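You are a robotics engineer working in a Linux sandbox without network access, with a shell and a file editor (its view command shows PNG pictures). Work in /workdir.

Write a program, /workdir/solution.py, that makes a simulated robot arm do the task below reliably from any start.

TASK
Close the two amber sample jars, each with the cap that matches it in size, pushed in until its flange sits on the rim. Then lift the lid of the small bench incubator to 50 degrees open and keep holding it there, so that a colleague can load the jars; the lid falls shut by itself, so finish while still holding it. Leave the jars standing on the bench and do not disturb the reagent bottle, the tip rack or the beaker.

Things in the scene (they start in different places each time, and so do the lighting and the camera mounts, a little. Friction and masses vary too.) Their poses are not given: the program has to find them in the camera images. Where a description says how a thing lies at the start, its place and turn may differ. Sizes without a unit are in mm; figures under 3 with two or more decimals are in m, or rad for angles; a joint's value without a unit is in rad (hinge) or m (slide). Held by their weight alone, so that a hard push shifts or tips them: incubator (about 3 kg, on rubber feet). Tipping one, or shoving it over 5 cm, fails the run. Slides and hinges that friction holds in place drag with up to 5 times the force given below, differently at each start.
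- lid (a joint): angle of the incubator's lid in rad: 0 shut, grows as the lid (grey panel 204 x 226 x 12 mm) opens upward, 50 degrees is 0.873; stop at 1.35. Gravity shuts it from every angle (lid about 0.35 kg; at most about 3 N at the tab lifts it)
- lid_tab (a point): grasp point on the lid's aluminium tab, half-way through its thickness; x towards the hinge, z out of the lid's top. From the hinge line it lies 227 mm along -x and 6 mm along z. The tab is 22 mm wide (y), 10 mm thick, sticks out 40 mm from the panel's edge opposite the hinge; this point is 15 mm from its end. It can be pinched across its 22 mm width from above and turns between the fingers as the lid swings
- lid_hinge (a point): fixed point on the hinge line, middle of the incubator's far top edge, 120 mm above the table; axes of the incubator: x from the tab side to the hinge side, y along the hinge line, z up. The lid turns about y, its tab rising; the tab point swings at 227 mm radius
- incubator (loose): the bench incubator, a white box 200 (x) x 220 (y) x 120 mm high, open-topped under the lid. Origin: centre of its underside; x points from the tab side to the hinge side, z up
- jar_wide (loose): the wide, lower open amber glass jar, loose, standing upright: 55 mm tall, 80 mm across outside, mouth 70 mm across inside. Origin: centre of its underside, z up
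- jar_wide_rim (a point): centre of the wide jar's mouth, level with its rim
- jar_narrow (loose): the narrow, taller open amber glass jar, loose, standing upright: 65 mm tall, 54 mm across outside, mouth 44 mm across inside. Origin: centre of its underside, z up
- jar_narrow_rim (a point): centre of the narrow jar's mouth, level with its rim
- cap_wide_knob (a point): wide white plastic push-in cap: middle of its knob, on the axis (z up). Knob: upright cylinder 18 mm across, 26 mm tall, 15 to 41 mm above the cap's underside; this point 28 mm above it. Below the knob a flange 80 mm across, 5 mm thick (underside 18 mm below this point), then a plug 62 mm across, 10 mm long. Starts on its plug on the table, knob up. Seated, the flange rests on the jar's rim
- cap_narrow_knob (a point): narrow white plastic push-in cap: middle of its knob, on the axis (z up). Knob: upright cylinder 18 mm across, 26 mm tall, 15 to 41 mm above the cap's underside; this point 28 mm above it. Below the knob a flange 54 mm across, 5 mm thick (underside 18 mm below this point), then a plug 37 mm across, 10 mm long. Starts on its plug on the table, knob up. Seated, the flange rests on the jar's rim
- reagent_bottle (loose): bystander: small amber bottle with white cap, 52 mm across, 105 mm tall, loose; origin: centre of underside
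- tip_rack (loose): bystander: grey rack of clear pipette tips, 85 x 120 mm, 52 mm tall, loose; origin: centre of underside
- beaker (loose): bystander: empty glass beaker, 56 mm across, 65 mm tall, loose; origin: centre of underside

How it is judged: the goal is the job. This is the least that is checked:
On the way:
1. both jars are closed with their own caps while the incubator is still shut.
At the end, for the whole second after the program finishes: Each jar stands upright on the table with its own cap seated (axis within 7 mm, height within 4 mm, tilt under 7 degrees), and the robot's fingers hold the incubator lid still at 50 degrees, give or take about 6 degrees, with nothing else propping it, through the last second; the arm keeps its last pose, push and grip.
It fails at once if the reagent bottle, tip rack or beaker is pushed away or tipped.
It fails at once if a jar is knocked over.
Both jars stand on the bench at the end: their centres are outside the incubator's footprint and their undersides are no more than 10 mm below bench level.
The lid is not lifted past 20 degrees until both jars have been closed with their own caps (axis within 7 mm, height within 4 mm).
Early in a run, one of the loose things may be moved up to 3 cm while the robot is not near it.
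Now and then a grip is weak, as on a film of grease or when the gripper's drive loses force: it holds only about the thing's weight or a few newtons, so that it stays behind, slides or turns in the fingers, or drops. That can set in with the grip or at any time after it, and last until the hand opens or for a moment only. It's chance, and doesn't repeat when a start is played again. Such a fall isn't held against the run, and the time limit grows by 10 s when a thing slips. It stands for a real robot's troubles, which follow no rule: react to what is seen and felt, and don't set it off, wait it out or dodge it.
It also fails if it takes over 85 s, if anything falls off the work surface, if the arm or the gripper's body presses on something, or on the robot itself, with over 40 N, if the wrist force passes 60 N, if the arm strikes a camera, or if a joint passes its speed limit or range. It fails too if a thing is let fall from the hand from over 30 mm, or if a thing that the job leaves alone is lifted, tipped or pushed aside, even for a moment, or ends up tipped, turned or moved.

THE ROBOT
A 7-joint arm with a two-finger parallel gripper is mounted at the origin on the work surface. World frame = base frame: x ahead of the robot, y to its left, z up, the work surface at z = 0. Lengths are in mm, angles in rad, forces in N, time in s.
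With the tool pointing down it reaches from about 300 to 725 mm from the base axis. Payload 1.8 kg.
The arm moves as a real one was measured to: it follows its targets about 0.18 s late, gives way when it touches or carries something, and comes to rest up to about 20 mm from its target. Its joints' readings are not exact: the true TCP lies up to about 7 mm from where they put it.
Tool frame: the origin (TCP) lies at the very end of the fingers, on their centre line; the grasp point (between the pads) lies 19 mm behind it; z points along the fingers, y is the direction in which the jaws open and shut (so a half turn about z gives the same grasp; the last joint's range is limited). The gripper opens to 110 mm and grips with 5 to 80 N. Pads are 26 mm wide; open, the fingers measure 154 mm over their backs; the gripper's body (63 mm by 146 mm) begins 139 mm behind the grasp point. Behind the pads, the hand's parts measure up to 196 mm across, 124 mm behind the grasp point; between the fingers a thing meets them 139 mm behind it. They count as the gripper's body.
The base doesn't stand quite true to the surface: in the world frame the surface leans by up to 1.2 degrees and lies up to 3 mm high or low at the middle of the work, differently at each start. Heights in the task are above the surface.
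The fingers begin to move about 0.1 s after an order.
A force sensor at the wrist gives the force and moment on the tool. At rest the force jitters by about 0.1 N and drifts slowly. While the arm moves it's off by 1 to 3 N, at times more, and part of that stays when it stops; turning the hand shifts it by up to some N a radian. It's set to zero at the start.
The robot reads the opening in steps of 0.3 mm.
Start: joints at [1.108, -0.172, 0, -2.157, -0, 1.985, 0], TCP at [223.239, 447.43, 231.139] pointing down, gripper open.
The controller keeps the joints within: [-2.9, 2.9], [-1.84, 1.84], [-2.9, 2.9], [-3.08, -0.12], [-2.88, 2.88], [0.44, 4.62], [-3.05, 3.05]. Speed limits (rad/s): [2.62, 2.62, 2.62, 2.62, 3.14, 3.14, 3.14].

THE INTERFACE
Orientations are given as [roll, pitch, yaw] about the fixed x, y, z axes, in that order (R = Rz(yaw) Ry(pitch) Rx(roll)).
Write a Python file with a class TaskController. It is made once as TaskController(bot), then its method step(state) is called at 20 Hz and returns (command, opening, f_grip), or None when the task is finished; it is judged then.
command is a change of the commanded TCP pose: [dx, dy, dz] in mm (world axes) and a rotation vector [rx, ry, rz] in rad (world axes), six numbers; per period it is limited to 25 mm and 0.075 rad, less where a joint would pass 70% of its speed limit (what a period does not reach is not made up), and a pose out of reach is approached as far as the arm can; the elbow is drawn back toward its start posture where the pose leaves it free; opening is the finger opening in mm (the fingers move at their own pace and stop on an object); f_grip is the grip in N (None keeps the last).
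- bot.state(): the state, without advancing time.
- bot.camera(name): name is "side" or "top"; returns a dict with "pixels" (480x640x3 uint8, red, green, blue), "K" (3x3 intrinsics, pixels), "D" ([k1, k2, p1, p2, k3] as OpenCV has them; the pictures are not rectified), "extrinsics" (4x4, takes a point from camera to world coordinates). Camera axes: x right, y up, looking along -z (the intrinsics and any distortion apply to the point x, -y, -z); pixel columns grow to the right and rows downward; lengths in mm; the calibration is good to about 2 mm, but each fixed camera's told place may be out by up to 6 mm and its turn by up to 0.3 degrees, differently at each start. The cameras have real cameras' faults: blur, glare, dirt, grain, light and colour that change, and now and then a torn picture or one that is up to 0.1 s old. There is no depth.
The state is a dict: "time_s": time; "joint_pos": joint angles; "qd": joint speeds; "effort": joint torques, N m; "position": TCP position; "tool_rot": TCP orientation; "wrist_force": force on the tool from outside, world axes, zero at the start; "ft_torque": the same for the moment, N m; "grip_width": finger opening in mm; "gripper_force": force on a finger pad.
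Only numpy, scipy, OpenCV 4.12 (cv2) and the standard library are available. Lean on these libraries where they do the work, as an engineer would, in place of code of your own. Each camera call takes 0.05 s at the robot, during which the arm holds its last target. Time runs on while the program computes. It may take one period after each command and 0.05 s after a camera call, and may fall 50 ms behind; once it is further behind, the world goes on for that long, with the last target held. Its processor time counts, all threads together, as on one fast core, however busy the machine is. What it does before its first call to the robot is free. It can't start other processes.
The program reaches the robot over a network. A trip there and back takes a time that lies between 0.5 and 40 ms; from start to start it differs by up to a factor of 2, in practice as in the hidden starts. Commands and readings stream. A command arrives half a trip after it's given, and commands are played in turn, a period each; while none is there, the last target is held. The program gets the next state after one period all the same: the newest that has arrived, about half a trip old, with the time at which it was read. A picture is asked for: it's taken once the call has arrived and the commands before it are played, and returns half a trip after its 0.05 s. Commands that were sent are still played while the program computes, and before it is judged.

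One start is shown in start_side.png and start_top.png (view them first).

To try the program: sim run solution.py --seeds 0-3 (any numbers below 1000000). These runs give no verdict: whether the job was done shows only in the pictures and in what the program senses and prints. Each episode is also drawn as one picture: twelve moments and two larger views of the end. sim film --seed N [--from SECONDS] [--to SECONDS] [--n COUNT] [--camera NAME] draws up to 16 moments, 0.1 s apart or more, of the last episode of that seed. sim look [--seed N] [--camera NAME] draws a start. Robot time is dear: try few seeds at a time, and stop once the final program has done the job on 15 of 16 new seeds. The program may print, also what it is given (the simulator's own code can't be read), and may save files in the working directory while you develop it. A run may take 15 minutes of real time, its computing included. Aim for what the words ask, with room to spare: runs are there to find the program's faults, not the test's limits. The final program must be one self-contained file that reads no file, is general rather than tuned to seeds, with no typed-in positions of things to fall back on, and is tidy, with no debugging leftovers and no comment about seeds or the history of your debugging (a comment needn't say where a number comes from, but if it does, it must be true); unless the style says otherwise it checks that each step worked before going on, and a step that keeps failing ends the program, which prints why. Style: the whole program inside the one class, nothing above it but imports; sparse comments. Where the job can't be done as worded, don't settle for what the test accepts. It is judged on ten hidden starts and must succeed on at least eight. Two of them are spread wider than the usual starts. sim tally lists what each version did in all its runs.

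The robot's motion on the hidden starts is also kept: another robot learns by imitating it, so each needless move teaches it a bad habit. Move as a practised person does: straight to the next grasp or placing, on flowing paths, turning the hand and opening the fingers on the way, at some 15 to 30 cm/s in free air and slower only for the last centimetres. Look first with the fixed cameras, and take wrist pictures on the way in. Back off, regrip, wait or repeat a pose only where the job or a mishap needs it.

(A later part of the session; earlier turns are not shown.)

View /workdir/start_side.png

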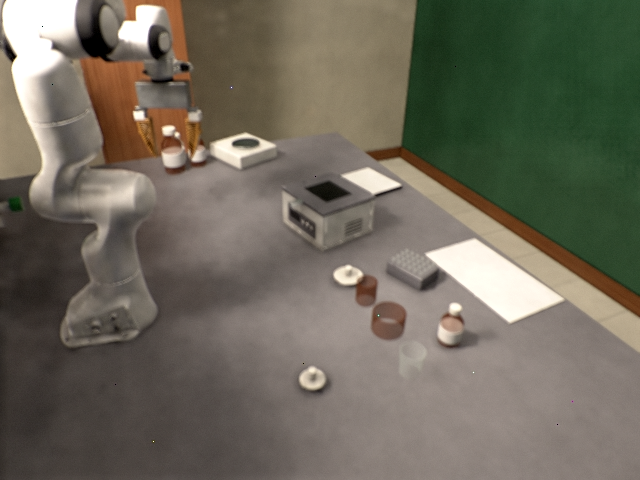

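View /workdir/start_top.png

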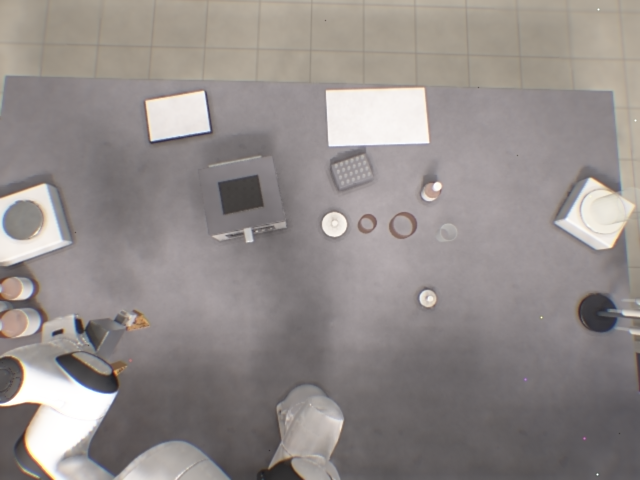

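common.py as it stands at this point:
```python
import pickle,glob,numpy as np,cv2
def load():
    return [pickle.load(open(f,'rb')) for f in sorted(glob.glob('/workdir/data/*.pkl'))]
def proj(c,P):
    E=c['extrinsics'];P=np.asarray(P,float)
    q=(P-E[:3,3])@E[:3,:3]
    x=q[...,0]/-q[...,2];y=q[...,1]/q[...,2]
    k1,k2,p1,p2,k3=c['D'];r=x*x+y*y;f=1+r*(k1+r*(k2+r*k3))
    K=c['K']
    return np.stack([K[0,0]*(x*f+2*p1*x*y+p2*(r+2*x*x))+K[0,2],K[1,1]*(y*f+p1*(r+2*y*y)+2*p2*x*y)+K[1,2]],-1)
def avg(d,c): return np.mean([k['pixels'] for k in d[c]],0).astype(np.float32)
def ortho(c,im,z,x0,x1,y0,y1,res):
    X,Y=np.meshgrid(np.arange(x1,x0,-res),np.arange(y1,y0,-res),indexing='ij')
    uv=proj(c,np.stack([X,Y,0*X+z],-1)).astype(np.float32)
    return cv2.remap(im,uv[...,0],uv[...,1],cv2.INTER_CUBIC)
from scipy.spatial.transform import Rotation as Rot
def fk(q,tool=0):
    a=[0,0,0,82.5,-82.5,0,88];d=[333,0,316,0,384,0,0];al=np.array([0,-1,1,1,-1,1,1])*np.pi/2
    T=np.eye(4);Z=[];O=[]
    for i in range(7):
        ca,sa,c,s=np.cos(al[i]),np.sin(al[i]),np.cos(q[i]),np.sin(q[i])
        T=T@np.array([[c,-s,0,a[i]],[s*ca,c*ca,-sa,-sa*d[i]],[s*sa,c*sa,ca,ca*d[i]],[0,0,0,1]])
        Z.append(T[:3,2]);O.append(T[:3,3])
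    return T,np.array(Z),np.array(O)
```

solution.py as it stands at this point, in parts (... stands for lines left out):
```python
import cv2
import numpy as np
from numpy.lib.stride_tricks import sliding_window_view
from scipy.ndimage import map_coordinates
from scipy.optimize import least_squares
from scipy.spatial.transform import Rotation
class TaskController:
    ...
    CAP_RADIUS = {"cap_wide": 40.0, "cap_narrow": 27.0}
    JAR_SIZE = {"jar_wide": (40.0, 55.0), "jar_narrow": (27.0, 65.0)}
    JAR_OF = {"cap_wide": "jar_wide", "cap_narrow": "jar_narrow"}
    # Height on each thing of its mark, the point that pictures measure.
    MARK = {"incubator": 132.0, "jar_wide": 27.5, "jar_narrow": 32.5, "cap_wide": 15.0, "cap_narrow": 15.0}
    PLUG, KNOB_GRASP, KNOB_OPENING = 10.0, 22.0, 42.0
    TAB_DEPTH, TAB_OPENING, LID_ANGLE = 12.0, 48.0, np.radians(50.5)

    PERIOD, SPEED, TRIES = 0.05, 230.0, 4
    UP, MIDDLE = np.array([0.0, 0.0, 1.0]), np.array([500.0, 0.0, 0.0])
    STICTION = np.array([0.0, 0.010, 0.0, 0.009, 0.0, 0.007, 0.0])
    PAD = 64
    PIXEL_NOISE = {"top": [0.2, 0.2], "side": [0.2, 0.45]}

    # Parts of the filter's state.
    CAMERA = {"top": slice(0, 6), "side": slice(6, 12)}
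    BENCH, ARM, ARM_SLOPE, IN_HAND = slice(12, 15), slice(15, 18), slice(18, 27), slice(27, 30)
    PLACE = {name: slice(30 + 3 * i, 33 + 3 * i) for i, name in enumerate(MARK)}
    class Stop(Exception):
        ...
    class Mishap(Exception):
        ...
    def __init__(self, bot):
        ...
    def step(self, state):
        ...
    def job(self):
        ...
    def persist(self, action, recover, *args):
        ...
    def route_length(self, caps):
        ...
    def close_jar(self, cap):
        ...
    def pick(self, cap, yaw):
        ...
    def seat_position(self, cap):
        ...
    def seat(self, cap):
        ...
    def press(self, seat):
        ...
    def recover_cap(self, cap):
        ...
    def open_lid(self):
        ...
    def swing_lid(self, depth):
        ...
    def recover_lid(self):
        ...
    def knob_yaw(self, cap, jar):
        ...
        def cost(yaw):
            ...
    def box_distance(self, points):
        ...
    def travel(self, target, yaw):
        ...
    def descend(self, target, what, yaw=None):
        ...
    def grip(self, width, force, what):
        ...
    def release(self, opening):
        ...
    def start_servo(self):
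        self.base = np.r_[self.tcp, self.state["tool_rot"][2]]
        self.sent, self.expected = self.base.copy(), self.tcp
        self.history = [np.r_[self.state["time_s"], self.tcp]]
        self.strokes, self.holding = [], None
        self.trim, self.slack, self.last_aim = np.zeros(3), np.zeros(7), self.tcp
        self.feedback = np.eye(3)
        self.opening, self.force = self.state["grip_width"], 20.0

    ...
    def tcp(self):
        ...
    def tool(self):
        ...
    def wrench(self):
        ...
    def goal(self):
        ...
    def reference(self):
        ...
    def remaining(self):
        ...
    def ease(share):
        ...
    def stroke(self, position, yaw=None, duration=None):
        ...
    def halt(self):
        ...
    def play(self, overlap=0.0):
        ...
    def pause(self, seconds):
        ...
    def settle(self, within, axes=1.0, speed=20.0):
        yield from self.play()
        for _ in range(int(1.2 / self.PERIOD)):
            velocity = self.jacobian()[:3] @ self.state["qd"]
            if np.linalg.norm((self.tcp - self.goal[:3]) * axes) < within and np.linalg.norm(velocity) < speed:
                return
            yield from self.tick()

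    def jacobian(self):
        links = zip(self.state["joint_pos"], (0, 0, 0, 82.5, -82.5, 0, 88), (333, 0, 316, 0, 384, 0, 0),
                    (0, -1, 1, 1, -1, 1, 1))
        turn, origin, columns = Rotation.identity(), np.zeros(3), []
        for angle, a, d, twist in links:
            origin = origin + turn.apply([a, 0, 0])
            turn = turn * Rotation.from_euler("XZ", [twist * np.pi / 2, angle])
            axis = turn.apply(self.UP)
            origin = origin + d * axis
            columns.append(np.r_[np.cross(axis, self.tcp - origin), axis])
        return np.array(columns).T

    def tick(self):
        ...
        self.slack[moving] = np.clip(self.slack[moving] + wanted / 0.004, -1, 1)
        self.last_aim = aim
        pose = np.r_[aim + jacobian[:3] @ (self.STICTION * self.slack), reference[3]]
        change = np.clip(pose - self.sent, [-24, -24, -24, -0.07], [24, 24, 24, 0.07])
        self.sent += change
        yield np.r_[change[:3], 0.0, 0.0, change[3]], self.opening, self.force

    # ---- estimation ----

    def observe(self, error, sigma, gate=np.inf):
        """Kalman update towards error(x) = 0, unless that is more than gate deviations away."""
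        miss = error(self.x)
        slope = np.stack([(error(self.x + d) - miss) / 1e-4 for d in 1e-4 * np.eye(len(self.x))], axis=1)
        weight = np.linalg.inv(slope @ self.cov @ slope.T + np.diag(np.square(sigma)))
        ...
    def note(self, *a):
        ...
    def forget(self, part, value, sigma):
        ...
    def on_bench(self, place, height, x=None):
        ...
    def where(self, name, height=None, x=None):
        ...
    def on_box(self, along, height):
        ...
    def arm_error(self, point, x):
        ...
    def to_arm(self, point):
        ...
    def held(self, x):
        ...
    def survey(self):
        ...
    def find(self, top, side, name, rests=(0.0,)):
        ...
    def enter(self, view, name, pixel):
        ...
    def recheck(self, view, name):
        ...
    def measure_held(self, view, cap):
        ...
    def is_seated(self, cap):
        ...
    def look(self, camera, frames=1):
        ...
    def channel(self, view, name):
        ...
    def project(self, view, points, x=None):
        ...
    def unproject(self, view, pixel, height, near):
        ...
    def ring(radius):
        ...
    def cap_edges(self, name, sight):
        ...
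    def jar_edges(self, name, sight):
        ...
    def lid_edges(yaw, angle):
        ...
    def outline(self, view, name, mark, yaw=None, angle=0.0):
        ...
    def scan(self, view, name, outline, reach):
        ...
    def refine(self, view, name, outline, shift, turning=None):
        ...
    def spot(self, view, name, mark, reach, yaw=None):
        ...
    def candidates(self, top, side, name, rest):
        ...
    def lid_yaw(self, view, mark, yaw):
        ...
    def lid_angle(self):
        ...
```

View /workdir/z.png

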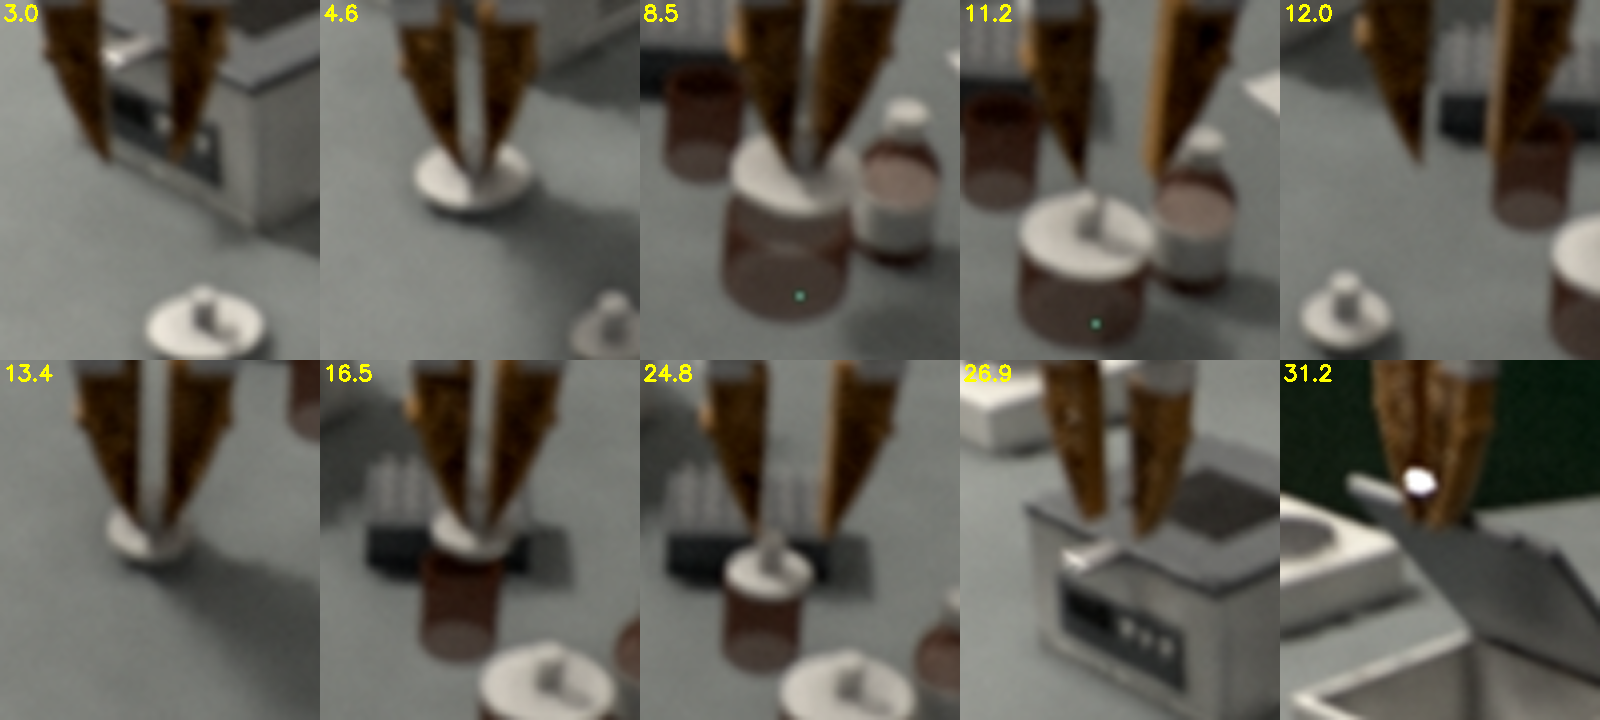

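```bash
cd /workdir; cat > sysid.py <<'E'
from common import *
from scipy.optimize import least_squares
np.set_printoptions(precision=2,suppress=True,linewidth=200)
def sets():
    L,P=pickle.load(open('dyn.pkl','rb'))
    yield [s for s,c in L][:322],np.array([np.r_[c,L[0][0]['tool_rot'][2]] for s,c in L])[:322]
    for f in sorted(glob.glob('logs/*.pkl')):
        L,P=pickle.load(open(f,'rb'));L=[l for l in L[:-1] if 'swing' not in l[5]]
        yield [l[0] for l in L],np.array([l[4] for l in L])
if __name__=='__main__':
  S,C=next(sets())
  for i in list(range(108,190,4))+list(range(225,270,4)): print(round(S[i]['time_s'],2),C[i][:3]-S[i]['position'],S[i]['effort'])
E
python3 sysid.py
```

```text
5.5 [ 4.95 -0.1   0.22] [ -1.2  -22.77   1.65  23.24   1.5    3.37  -0.31]
5.7 [ 5.26 -0.1  -0.06] [ -1.2  -22.78   1.59  23.19   1.53   3.37  -0.31]
6.01 [ 6.74 -0.14 -0.32] [ -1.22 -22.59   1.53  23.53   1.53   3.44  -0.34]
6.21 [ 6.52 -0.52 -0.54] [ -1.2  -22.55   1.42  23.58   1.52   3.41  -0.33]
6.41 [ 6.46 -0.53 -0.71] [ -1.19 -22.55   1.4   23.54   1.49   3.41  -0.35]
6.61 [ 8.4  -0.5  -0.88] [ -1.19 -22.47   1.33  23.67   1.54   3.45  -0.34]
6.81 [ 7.95 -0.75 -0.94] [ -1.21 -22.48   1.22  23.87   1.5    3.44  -0.35]
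7.01 [ 7.91 -0.8  -0.81] [ -1.17 -22.53   1.17  23.88   1.51   3.42  -0.32]
7.21 [11.91 -0.75 -0.79] [ -1.14 -22.51   1.16  23.99   1.5    3.47  -0.29]
7.41 [10.42 -0.93 -0.72] [ -1.21 -22.63   1.07  24.24   1.51   3.42  -0.33]
7.61 [ 9.08 -0.94 -0.36] [ -1.21 -22.97   1.03  24.23   1.52   3.43  -0.32]
7.81 [ 5.82 -0.84 -0.13] [ -1.19 -22.96   0.97  24.26   1.52   3.38  -0.34]
8.01 [ 4.99 -0.53 -0.18] [ -1.22 -23.31   0.93  23.41   1.52   3.24  -0.33]
8.21 [ 5.01 -0.13 -0.23] [ -1.16 -23.3    0.92  23.38   1.49   3.27  -0.33]
8.41 [ 4.16 -0.15 -0.28] [ -1.2  -23.3    0.9   23.41   1.52   3.23  -0.32]
8.61 [ 1.01 -0.08 -0.31] [ -1.27 -23.65   0.8   22.71   1.53   3.11  -0.31]
8.81 [1.69 0.31 0.13] [ -1.15 -23.81   0.86  22.82   1.49   3.15  -0.32]
9.01 [1.89 0.35 0.26] [ -1.21 -23.78   0.78  22.75   1.54   3.17  -0.34]
9.21 [1.87 3.17 0.23] [ -0.96 -23.76   1.03  22.72   1.5    3.16  -0.32]
9.41 [1.76 0.78 0.31] [ -1.36 -23.81   0.57  22.78   1.52   3.18  -0.18]
9.61 [ 1.75 -0.02  0.36] [ -1.24 -23.83   0.67  22.76   1.5    3.17  -0.28]
11.46 [2.37 0.21 0.47] [ -1.02 -23.81   0.73  22.91   1.46   3.2   -0.3 ]
11.66 [2.39 0.38 1.09] [ -1.18 -23.83   0.62  22.89   1.52   3.18  -0.35]
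11.86 [2.36 0.14 3.46] [ -1.21 -24.4    0.56  23.39   1.5    3.1   -0.33]
12.06 [2.36 0.17 3.45] [ -1.17 -24.46   0.57  23.45   1.5    3.11  -0.32]
12.26 [2.37 0.2  3.45] [ -1.22 -24.48   0.57  23.46   1.48   3.05  -0.31]
12.46 [2.36 0.2  6.44] [ -1.19 -24.81   0.55  23.78   1.52   3.02  -0.34]
12.66 [1.92 0.23 5.63] [ -1.2  -24.71   0.56  23.82   1.5    2.87  -0.32]
12.86 [1.55 0.27 4.92] [ -1.18 -24.62   0.51  23.76   1.52   2.89  -0.34]
13.06 [ 1.53  0.27 -1.11] [ -1.18 -24.52   0.52  23.66   1.51   2.87  -0.35]
13.26 [ 1.77  0.22 -0.93] [ -1.2  -23.39   0.55  22.82   1.52   3.12  -0.33]
13.46 [ 2.28  0.15 -0.55] [ -1.19 -23.4    0.56  22.84   1.53   3.15  -0.31]
13.66 [ 2.68 -0.31 -0.38] [ -1.22 -23.41   0.54  22.82   1.52   3.16  -0.31]
```

```bash
cd /workdir; cat > sysid2.py <<'E'
from sysid import *
def jac(q,off=348.3):
    T,Z,O=fk(q);p=T[:3,3]+T[:3,2]*off
    return np.vstack([np.cross(Z,p-O).T/1000,Z.T]),p,T[:3,:3]
Q0=np.array([1.108,-0.172,0,-2.157,0,1.985,0])
def ikstep(q,d,k):
    J,p,R=jac(q);pt=p+d[:3];Rt=Rot.from_rotvec(d[3:]).as_matrix()@R
    Jp=np.linalg.pinv(J);q=q+(np.eye(7)-Jp@J)@(Q0-q)*k
    for _ in range(2):
        J,p,R=jac(q);q=q+np.linalg.pinv(J)@np.r_[(pt-p)/1000,Rot.from_matrix(Rt@R.T).as_rotvec()]
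    return q
def qd_of(S,C,k):
    q=Q0.copy();prev=np.r_[S[0]['position'],S[0]['tool_rot'][2]];out=[]
    q=S[0]['joint_pos'].copy()
    for c in C:
        d=c-prev;prev=c;q=ikstep(q,np.r_[d[:3],0,0,d[3]],k);out.append(q)
    return np.array(out)
m=[2.93,2.94,2.24,2.62,2.33,1.82,0.63+1.1]
def grav_cols(q):
    a=[0,0,0,82.5,-82.5,0,88];d=[333,0,316,0,384,0,0];al=np.array([0,-1,1,1,-1,1,1])*np.pi/2
    T=np.eye(4);Ts=[]
    for i in range(7):
        ca,sa,c,s=np.cos(al[i]),np.sin(al[i]),np.cos(q[i]),np.sin(q[i])
        T=T@np.array([[c,-s,0,a[i]/1e3],[s*ca,c*ca,-sa,-sa*d[i]/1e3],[s*sa,c*sa,ca,ca*d[i]/1e3],[0,0,0,1]]);Ts.append(T)
    cols=[]
    for i in range(1,7):
        for e in range(3):
            cols.append([np.cross(Ts[j][:3,2],Ts[i][:3,e])[2]*(j<=i) for j in range(7)])
    return np.array(cols).T,Ts
if __name__=='__main__':
  data=list(sets())
  for k in (.02,.03,.04,.05,.07,.1):
    print(k,[np.std(np.interp([s['time_s']-.25 for s in S],[s['time_s'] for s in S],qd_of(S,C,k)[:,2])-[s['joint_pos'][2] for s in S]).round(4) for S,C in data])
E
python3 sysid2.py
```

```text
0.02 [np.float64(0.2455), np.float64(0.1244)]
0.03 [np.float64(0.2415), np.float64(0.1338)]
0.04 [np.float64(0.24), np.float64(0.1423)]
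0.05 [np.float64(0.2395), np.float64(0.1488)]
0.07 [np.float64(0.2394), np.float64(0.1579)]
0.1 [np.float64(0.2398), np.float64(0.1663)]
```

```bash
cd /workdir; cat > sysid3.py <<'E'
from sysid2 import *
Kq=np.array([40,30,50,25,35,25,10.]);Kqd=np.array([4,6,5,5,3,2,1.])
def prep(S,C):
    t=np.array([s['time_s'] for s in S]);q=np.array([s['joint_pos'] for s in S]);v=np.array([s['qd'] for s in S]);tau=np.array([s['effort'] for s in S])
    p=np.array([s['position'] for s in S]);R=Rot.from_euler('xyz',[s['tool_rot'] for s in S])
    return dict(t=t,q=q,v=v,tau=tau,p=p,R=R,C=C,J=np.array([jac(x)[0] for x in q]),G=np.array([grav_cols(x)[0] for x in q]),F=np.array([s['wrist_force'] for s in S]))
def err(d,T):
    t=d['t'];gap=np.r_[0,np.diff(t)]>.07
    ok=np.convolve(gap,np.ones(6))[:len(t)]==0
    c=np.stack([np.interp(t-T,t,x) for x in d['C'].T],1)
    Rd=Rot.from_euler('z',c[:,3]-d['C'][0,3])*d['R'][0]
    return np.c_[(c[:,:3]-d['p'])/1e3,(Rd*d['R'].inv()).as_rotvec()],ok&(np.abs(d['F'][:,2])<3)
def Kmat(J,d,kx,kr,off,kq):
    z=d['R'].as_matrix()[:,:,2];Jf=J.copy();Jf[:,:3]+=np.cross(J[:,3:],-z[:,:,None]*off,axis=1)
    return np.einsum('nij,i,nik->njk',Jf,[kx]*3+[kr]*3,Jf)+np.diag(kq)
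if __name__=='__main__':
  ds=[prep(*x) for x in sets()]
  def res(p):
    A=[];b=[]
    for d in ds:
        e,ok=err(d,p[0]);J=d['J'];K=Kmat(J,d,p[1],p[2],p[3],Kq*p[4]);D=Kmat(J,d,p[5],p[6],p[3],Kqd*p[7])
        W=J@np.linalg.inv(K)
        y=np.einsum('nij,nj->ni',W,d['tau']+np.einsum('nij,nj->ni',D,d['v']))-e
        s=np.array([1,1,1,.3,.3,.1])*1e3
        A.append(((W@d['G'])*s[:,None])[ok].reshape(-1,18));b.append((y*s)[ok].ravel())
    A=np.vstack(A);b=np.concatenate(b);return b-A@np.linalg.lstsq(A,b,rcond=1e-9)[0]
  p0=np.array([.1,400,15,.2,1,37,2,1]);r=least_squares(res,p0,x_scale=p0,loss='soft_l1');np.set_printoptions(precision=3);print(r.x,r.fun.reshape(-1,6).std(0))
E
python3 sysid3.py
```

```text
[  0.126 412.29   15.408   0.24    1.034  36.847   1.929   1.091] [0.667 0.671 0.584 0.419 0.257 0.14 ]
```

```bash
cd /workdir; cat > sysid4.py <<'E'
from sysid3 import *
mass=[2.93,2.94,2.24,2.62,2.33,1.82,1.7]
com=[(0,0,-.05),(0,-.07,.02),(.04,.02,-.04),(-.04,.04,.02),(0,.04,-.11),(.06,-.01,-.01),(0,0,.14)]
def Mq(q):
    _,Ts=grav_cols(q);M=np.zeros((7,7));Z=np.array([T[:3,2] for T in Ts]);O=np.array([T[:3,3] for T in Ts])
    for i in range(7):
        c=Ts[i][:3,:3]@com[i]+O[i];k=(np.arange(7)<=i)[:,None];Jv=np.cross(Z,c-O)*k;Jw=Z*k
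        M+=mass[i]*Jv@Jv.T+.012*Jw@Jw.T
    return M
if __name__=='__main__':
 for d in [prep(*x) for x in sets()]:
    t,v=d['t'],d['v'];a=np.gradient(v,t,axis=0);Ma=np.einsum('nij,nj->ni',np.array([Mq(q) for q in d['q']]),a)
    ok=(np.abs(v)>.02)&(np.abs(d['F'][:,2:3])<3.5)
    I=np.eye(7);A=np.concatenate([d['G'],Ma[:,:,None],np.sign(v)[:,:,None]*I,v[:,:,None]*I,a[:,:,None]*I],2)
    A=A[ok];b=d['tau'][ok];x=np.linalg.solve(A.T@A+1e-4*np.eye(A.shape[1]),A.T@b)
    print('M',x[18],'f',x[19:26],'b',x[26:33],'arm',x[33:]);r=np.zeros(v.shape);r[ok]=b-A@x;print(np.sqrt((r**2).sum(0)/ok.sum(0)))
    fr=d['tau']-d['G']@x[:18]-x[18]*Ma-a*x[33:]
    for j in (1,3,5):
        bins=[-1,-.4,-.2,-.1,-.05,-.02,-.005,.005,.02,.05,.1,.2,.4,1];i=np.digitize(v[:,j],bins)
        print(j+1,np.array([np.median(fr[i==k,j]) if (i==k).any() else np.nan for k in range(1,14)]))
E
python3 sysid4.py
```

```text
M 0.8483998633465342 f [1.33 1.07 0.72 0.92 0.68 0.66 0.33] b [-1.4   0.29 -0.76 -0.5   0.3   0.13  0.01] arm [-0.07  0.31  0.03  0.08  0.07  0.02  0.03]
[0.18 0.12 0.24 0.19 0.04 0.03 0.02]
2 [-1.13 -1.22 -1.17 -1.11 -1.04 -0.62  0.44  1.03  1.12  1.06  1.09  1.07  1.35]
4 [-1.   -0.83 -0.72 -0.76 -0.69 -0.95 -0.32  0.76  0.89  1.03  0.98  0.8   0.44]
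6 [  nan -0.71 -0.67 -0.65 -0.62 -0.63  0.45  0.7   0.68  0.66  0.72  0.69  0.71]
M 0.9703445708803451 f [1.25 1.18 0.77 0.72 0.81 0.7  0.33] b [-1.93 -0.49 -1.67  0.14  0.26  0.06 -0.02] arm [-0.11  0.18  0.04  0.18  0.09  0.05  0.03]
[0.54 0.43 0.26 0.3  0.12 0.09 0.02]
2 [-0.93 -1.04 -1.03 -1.1  -1.33 -1.09  0.18  1.02  1.01  1.04  0.95  0.91  0.91]
4 [-0.89 -0.81 -0.75 -0.58 -0.55 -0.59 -0.27  0.84  0.91  0.9   0.75  0.63  0.68]
6 [-0.72 -0.76 -0.72 -0.68 -0.7  -0.65 -0.01  0.65  0.72  0.74  0.73  0.74  0.73]
```

```bash
cd /workdir; python3 - <<'E'
s=open('solution.py').read()
a=s.index('    def jacobian(self):');b=s.index('    # ---- estimation ----')
s=s[:a]+'''    def arm_model(self):
        """The TCP's Jacobian and the arm's joint-space stiffness, damping and inertia, in SI units."""
        turn, origin, axes, origins = np.eye(3), np.zeros(3), [], []
        for angle, (offset, length, twist) in zip(self.state["joint_pos"], self.LINKS):
            origin = origin + offset * turn[:, 0]
            turn = turn @ Rotation.from_euler("XZ", [twist * np.pi / 2, angle]).as_matrix()
            origin = origin + length * turn[:, 2]
            axes.append(turn[:, 2])
            origins.append(origin)
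        axes, origins = np.array(axes), np.array(origins)

        def jacobian(point):
            return np.vstack([np.cross(axes, point - origins).T, axes.T])

        flange = jacobian(origin + 0.107 * axes[6])
        elbow, wrist = jacobian(origins[3])[:3] * (np.arange(7) < 3), jacobian(origins[5])[:3] * (np.arange(7) < 5)
        stiffness = flange.T * self.TOOL_SPRING @ flange + np.diag(self.JOINT_SPRING)
        damping = flange.T * self.TOOL_DAMPER @ flange + np.diag(self.JOINT_DAMPER)
        inertia = 5.0 * elbow.T @ elbow + 3.2 * wrist.T @ wrist + 2.0 * flange[:3].T @ flange[:3] + 0.08 * np.eye(7)
        return jacobian(self.tcp / 1000), stiffness, damping, inertia

    def tick(self):
        """One period: follow the strokes, leading the arm by what its friction, damping and inertia hold it back."""
        if self.holding and self.state["grip_width"] < self.holding[1] - 6:
            raise self.Mishap(f"{self.holding[0]} slipped from the fingers")
        self.base = self.base + sum(move for move, done, count in self.strokes if done + 1 >= count)
        self.strokes = [(move, done + 1, count) for move, done, count in self.strokes if done + 1 < count]
        reference, now = self.reference, self.state["time_s"]

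        rate, dt = self.SMOOTHING, self.PERIOD
        accel = (rate ** 2 * (reference - self.path) - (2 * rate + rate ** 2 * dt) * self.pace) / (1 + rate * dt) ** 2
        self.pace = self.pace + accel * dt
        self.path = self.path + self.pace * dt
        self.history = self.history[-8:] + [np.r_[now, self.path[:3]]]
        times, *track = np.array(self.history).T
        self.expected = np.array([np.interp(now - self.DELAY, times, column) for column in track])
        error = self.feedback @ (self.expected - self.tcp)
        self.trim = np.clip(self.trim + self.KI * error, -20, 20)

        jacobian, stiffness, damping, inertia = self.arm_model()
        inverse, to_si = np.linalg.pinv(jacobian), np.diag([1e-3] * 3 + [1.0] * 3)[:, [0, 1, 2, 5]]
        speeds = inverse @ to_si @ self.pace
        drift = (np.eye(7) - inverse @ jacobian) @ self.state["qd"]
        wanted = speeds + drift + inverse[:, :3] @ error * 1e-3 * self.KS
        self.slack = np.clip(self.slack + np.clip(wanted * dt / self.SL, -0.8, 0.8), -1, 1)
        torque = self.FRICTION * self.slack + damping @ (speeds + drift) + inertia @ inverse @ to_si @ accel
        lead = jacobian @ np.linalg.solve(stiffness, torque)
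        position = self.path[:3] + 1000 * lead[:3] + self.trim + self.KP * error
        turn = Rotation.from_rotvec(lead[3:]) * Rotation.from_euler("xyz", [np.pi, 0.0, self.path[3]])

        move, twist = position - self.sent, (turn * self.sent_turn.inv()).as_rotvec()
        move, twist = move / max(1.0, np.linalg.norm(move) / 24), twist / max(1.0, np.linalg.norm(twist) / 0.07)
        self.sent, self.sent_turn = self.sent + move, Rotation.from_rotvec(twist) * self.sent_turn
        yield np.r_[move, twist], self.opening, self.force

'''+s[b:]
s=s.replace('''    STICTION = np.array([0.0, 0.010, 0.0, 0.009, 0.0, 0.007, 0.0])
''','''    KI, KP, KS, SL = 0.1, 0.3, 2.0, 0.002
    DELAY, SMOOTHING = 0.12, 18.0
    LINKS = ((0, 0.333, 0), (0, 0, -1), (0, 0.316, 1), (0.0825, 0, 1), (-0.0825, 0.384, -1), (0, 0, 1), (0.088, 0, 1))
    TOOL_SPRING, JOINT_SPRING = (400, 400, 400, 15, 15, 15), (40, 30, 50, 25, 35, 25, 10)
    TOOL_DAMPER, JOINT_DAMPER = (37, 37, 37, 2, 2, 2), (4, 6, 5, 5, 3, 2, 1)
    FRICTION = np.array([1.0, 1.0, 0.65, 0.78, 0.65, 0.63, 0.3])
''')
s=s.replace('''        self.sent, self.expected = self.base.copy(), self.tcp
''','''        self.path, self.pace, self.expected = self.base.copy(), np.zeros(4), self.tcp
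        self.sent, self.sent_turn = self.tcp, Rotation.from_matrix(self.tool)
''').replace("self.trim, self.slack, self.last_aim = np.zeros(3), np.zeros(7), self.tcp","self.trim, self.slack = np.zeros(3), np.zeros(7)")
s=s.replace('self.jacobian()[:3] @ self.state["qd"]','1000 * self.arm_model()[0][:3] @ self.state["qd"]')
open('solution.py','w').write(s)
E
cat > surr.py <<'E'
from sysid4 import *
from solution import TaskController as T
from multiprocessing import Pool
import itertools
F0=np.array([1.1,1.07,.72,.85,.72,.68,.33])
def run(par,seed,verbose=False):
    rng=np.random.default_rng(seed);f=F0*rng.uniform(.75,1.25,7);q=Q0.copy();v=np.zeros(7);qd=q.copy();queue=[q.copy()]*12
    c=T(None)
    for k,x in par.items(): setattr(c,k,x)
    def st(t):
        J,p,R=jac(q);return dict(time_s=t,joint_pos=q.copy(),qd=v+rng.normal(0,.001,7),position=p,tool_rot=Rot.from_matrix(R).as_euler('xyz'),grip_width=40,wrist_force=np.zeros(3),ft_torque=np.zeros(3))
    E=[]
    def prog():
        c.start_servo()
        for k in range(3):
            p=np.array([rng.uniform(380,660),rng.uniform(-350,50),22. if k!=1 else 85.])
            c.stroke(np.r_[p[:2],140],1.1);yield from c.play(.25)
            c.stroke(p+[0,0,18]);yield from c.play(.35)
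            c.stroke(p,duration=.65);yield from c.play();yield from c.pause(.25);E.append(c.tcp-p)
            if k==1:
                p=p+np.r_[rng.normal(0,1.5,2),-14];c.stroke(p,duration=.6);yield from c.play();yield from c.pause(.15);E.append(c.tcp-p)
            yield from c.pause(.3)
            c.stroke(np.r_[p[:2],140]);yield from c.play(.3)
    c.program=prog();t=0;tr=[];jerk=[];last=np.zeros(6)
    while True:
        r=c.step(st(t))
        if r is None: break
        tr.append(c.tcp-c.expected);jerk.append(r[0]-last);last=r[0]
        if verbose: print('%.2f'%t,c.tcp,c.tcp-c.expected,r[0][:3],c.trim)
        new=ikstep(qd,r[0],.02);queue+=[qd+(new-qd)*(i+1)/5 for i in range(5)];qd=new
        if t==0: queue=queue[4:]
        Jf=jac(q,107)[0];K=Jf.T*np.array([400]*3+[15]*3)@Jf+np.diag(Kq);D=Jf.T*np.array([37]*3+[2]*3)@Jf+np.diag(Kqd)
        M=.92*Mq(q)+np.diag([.1,.22,.05,.12,.08,.04,.03]);dt=.01;A=np.linalg.inv(M+dt*D)
        for i in range(5):
            v=A@(M@v+dt*K@(queue.pop(0)-q));lam=np.zeros(7)
            for _ in range(6):
                for j in range(7):
                    n=min(max(lam[j]-v[j]/A[j,j],-f[j]*dt),f[j]*dt);v=v+A[:,j]*(n-lam[j]);lam[j]=n
            q=q+v*dt
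        t+=.05
    return np.array(E),np.array(tr),np.array(jerk)
def ev(par):
    R=[run(par,s) for s in range(5)];E=np.vstack([r[0] for r in R]);tr=np.vstack([r[1] for r in R]);j=np.vstack([r[2] for r in R])
    return '%s end rms %s max %s track %s %s jerk %.2f'%(par,np.sqrt((E**2).mean(0)),np.abs(E).max(0),tr.std(0),np.abs(tr).max(0),j[:,:3].std())
if __name__=='__main__':
    P=[dict(KI=a,KP=b,KS=c,SL=d) for a,b,c,d in itertools.product((.06,.13),(0,.4),(1,4),(.0007,.002))]
    for l in Pool(4).map(ev,P): print(l)
E
time OMP_NUM_THREADS=1 python3 surr.py
```

```text
{'KI': 0.06, 'KP': 0, 'KS': 1, 'SL': 0.0007} end rms [0.8  1.35 0.89] max [1.83 3.1  1.8 ] track [1.72 1.81 2.08] [5.14 8.79 7.49] jerk 0.93
{'KI': 0.06, 'KP': 0, 'KS': 1, 'SL': 0.002} end rms [0.84 1.34 0.93] max [1.84 3.22 1.82] track [1.78 1.88 2.21] [5.44 8.94 7.72] jerk 0.89
{'KI': 0.06, 'KP': 0, 'KS': 4, 'SL': 0.0007} end rms [0.75 1.36 0.84] max [1.59 2.91 1.4 ] track [1.62 1.81 2.02] [4.89 8.79 7.59] jerk 0.96
{'KI': 0.06, 'KP': 0, 'KS': 4, 'SL': 0.002} end rms [0.73 1.37 0.95] max [1.7  3.05 1.69] track [1.67 1.88 2.14] [5.09 8.9  7.81] jerk 0.90
{'KI': 0.06, 'KP': 0.4, 'KS': 1, 'SL': 0.0007} end rms [0.75 0.79 0.86] max [1.36 1.79 1.94] track [1.41 1.55 1.88] [4.69 8.54 7.18] jerk 0.94
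{'KI': 0.06, 'KP': 0.4, 'KS': 1, 'SL': 0.002} end rms [0.78 0.71 0.89] max [1.58 1.67 1.89] track [1.46 1.63 2.02] [4.85 8.61 7.63] jerk 0.90
{'KI': 0.06, 'KP': 0.4, 'KS': 4, 'SL': 0.0007} end rms [0.94 0.9  0.96] max [1.95 1.91 1.98] track [1.38 1.56 1.85] [4.21 8.54 6.76] jerk 0.95
{'KI': 0.06, 'KP': 0.4, 'KS': 4, 'SL': 0.002} end rms [0.87 0.71 1.  ] max [1.6  1.6  1.94] track [1.41 1.62 1.96] [4.52 8.59 7.3 ] jerk 0.90
{'KI': 0.13, 'KP': 0, 'KS': 1, 'SL': 0.0007} end rms [1.24 1.51 1.9 ] max [2.88 3.46 3.47] track [1.95 1.98 2.48] [5.39 8.99 8.48] jerk 0.96
{'KI': 0.13, 'KP': 0, 'KS': 1, 'SL': 0.002} end rms [1.35 1.59 1.9 ] max [2.91 3.48 3.27] track [2.01 2.11 2.58] [5.54 9.94 8.6 ] jerk 0.90
{'KI': 0.13, 'KP': 0, 'KS': 4, 'SL': 0.0007} end rms [1.49 1.33 1.83] max [2.8  3.47 4.38] track [1.75 1.98 2.42] [5.09 8.99 8.24] jerk 1.00
{'KI': 0.13, 'KP': 0, 'KS': 4, 'SL': 0.002} end rms [1.62 1.39 1.96] max [3.27 3.27 4.43] track [1.82 2.1  2.55] [5.43 9.83 8.75] jerk 0.93
{'KI': 0.13, 'KP': 0.4, 'KS': 1, 'SL': 0.0007} end rms [0.92 0.9  1.63] max [1.72 2.23 3.21] track [1.59 1.72 2.19] [4.79 9.57 7.93] jerk 0.95
{'KI': 0.13, 'KP': 0.4, 'KS': 1, 'SL': 0.002} end rms [0.97 0.92 1.75] max [1.71 2.03 3.1 ] track [1.64 1.85 2.36] [5.14 9.56 8.58] jerk 0.91
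{'KI': 0.13, 'KP': 0.4, 'KS': 4, 'SL': 0.0007} end rms [1.49 1.02 1.83] max [2.87 2.12 3.27] track [1.51 1.73 2.1 ] [4.68 9.57 7.02] jerk 0.97
{'KI': 0.13, 'KP': 0.4, 'KS': 4, 'SL': 0.002} end rms [1.41 0.9  1.86] max [2.9  1.94 3.22] track [1.57 1.83 2.25] [4.83 9.58 7.69] jerk 0.90

real	0m33.516s
user	1m57.109s
sys	0m0.166s
```

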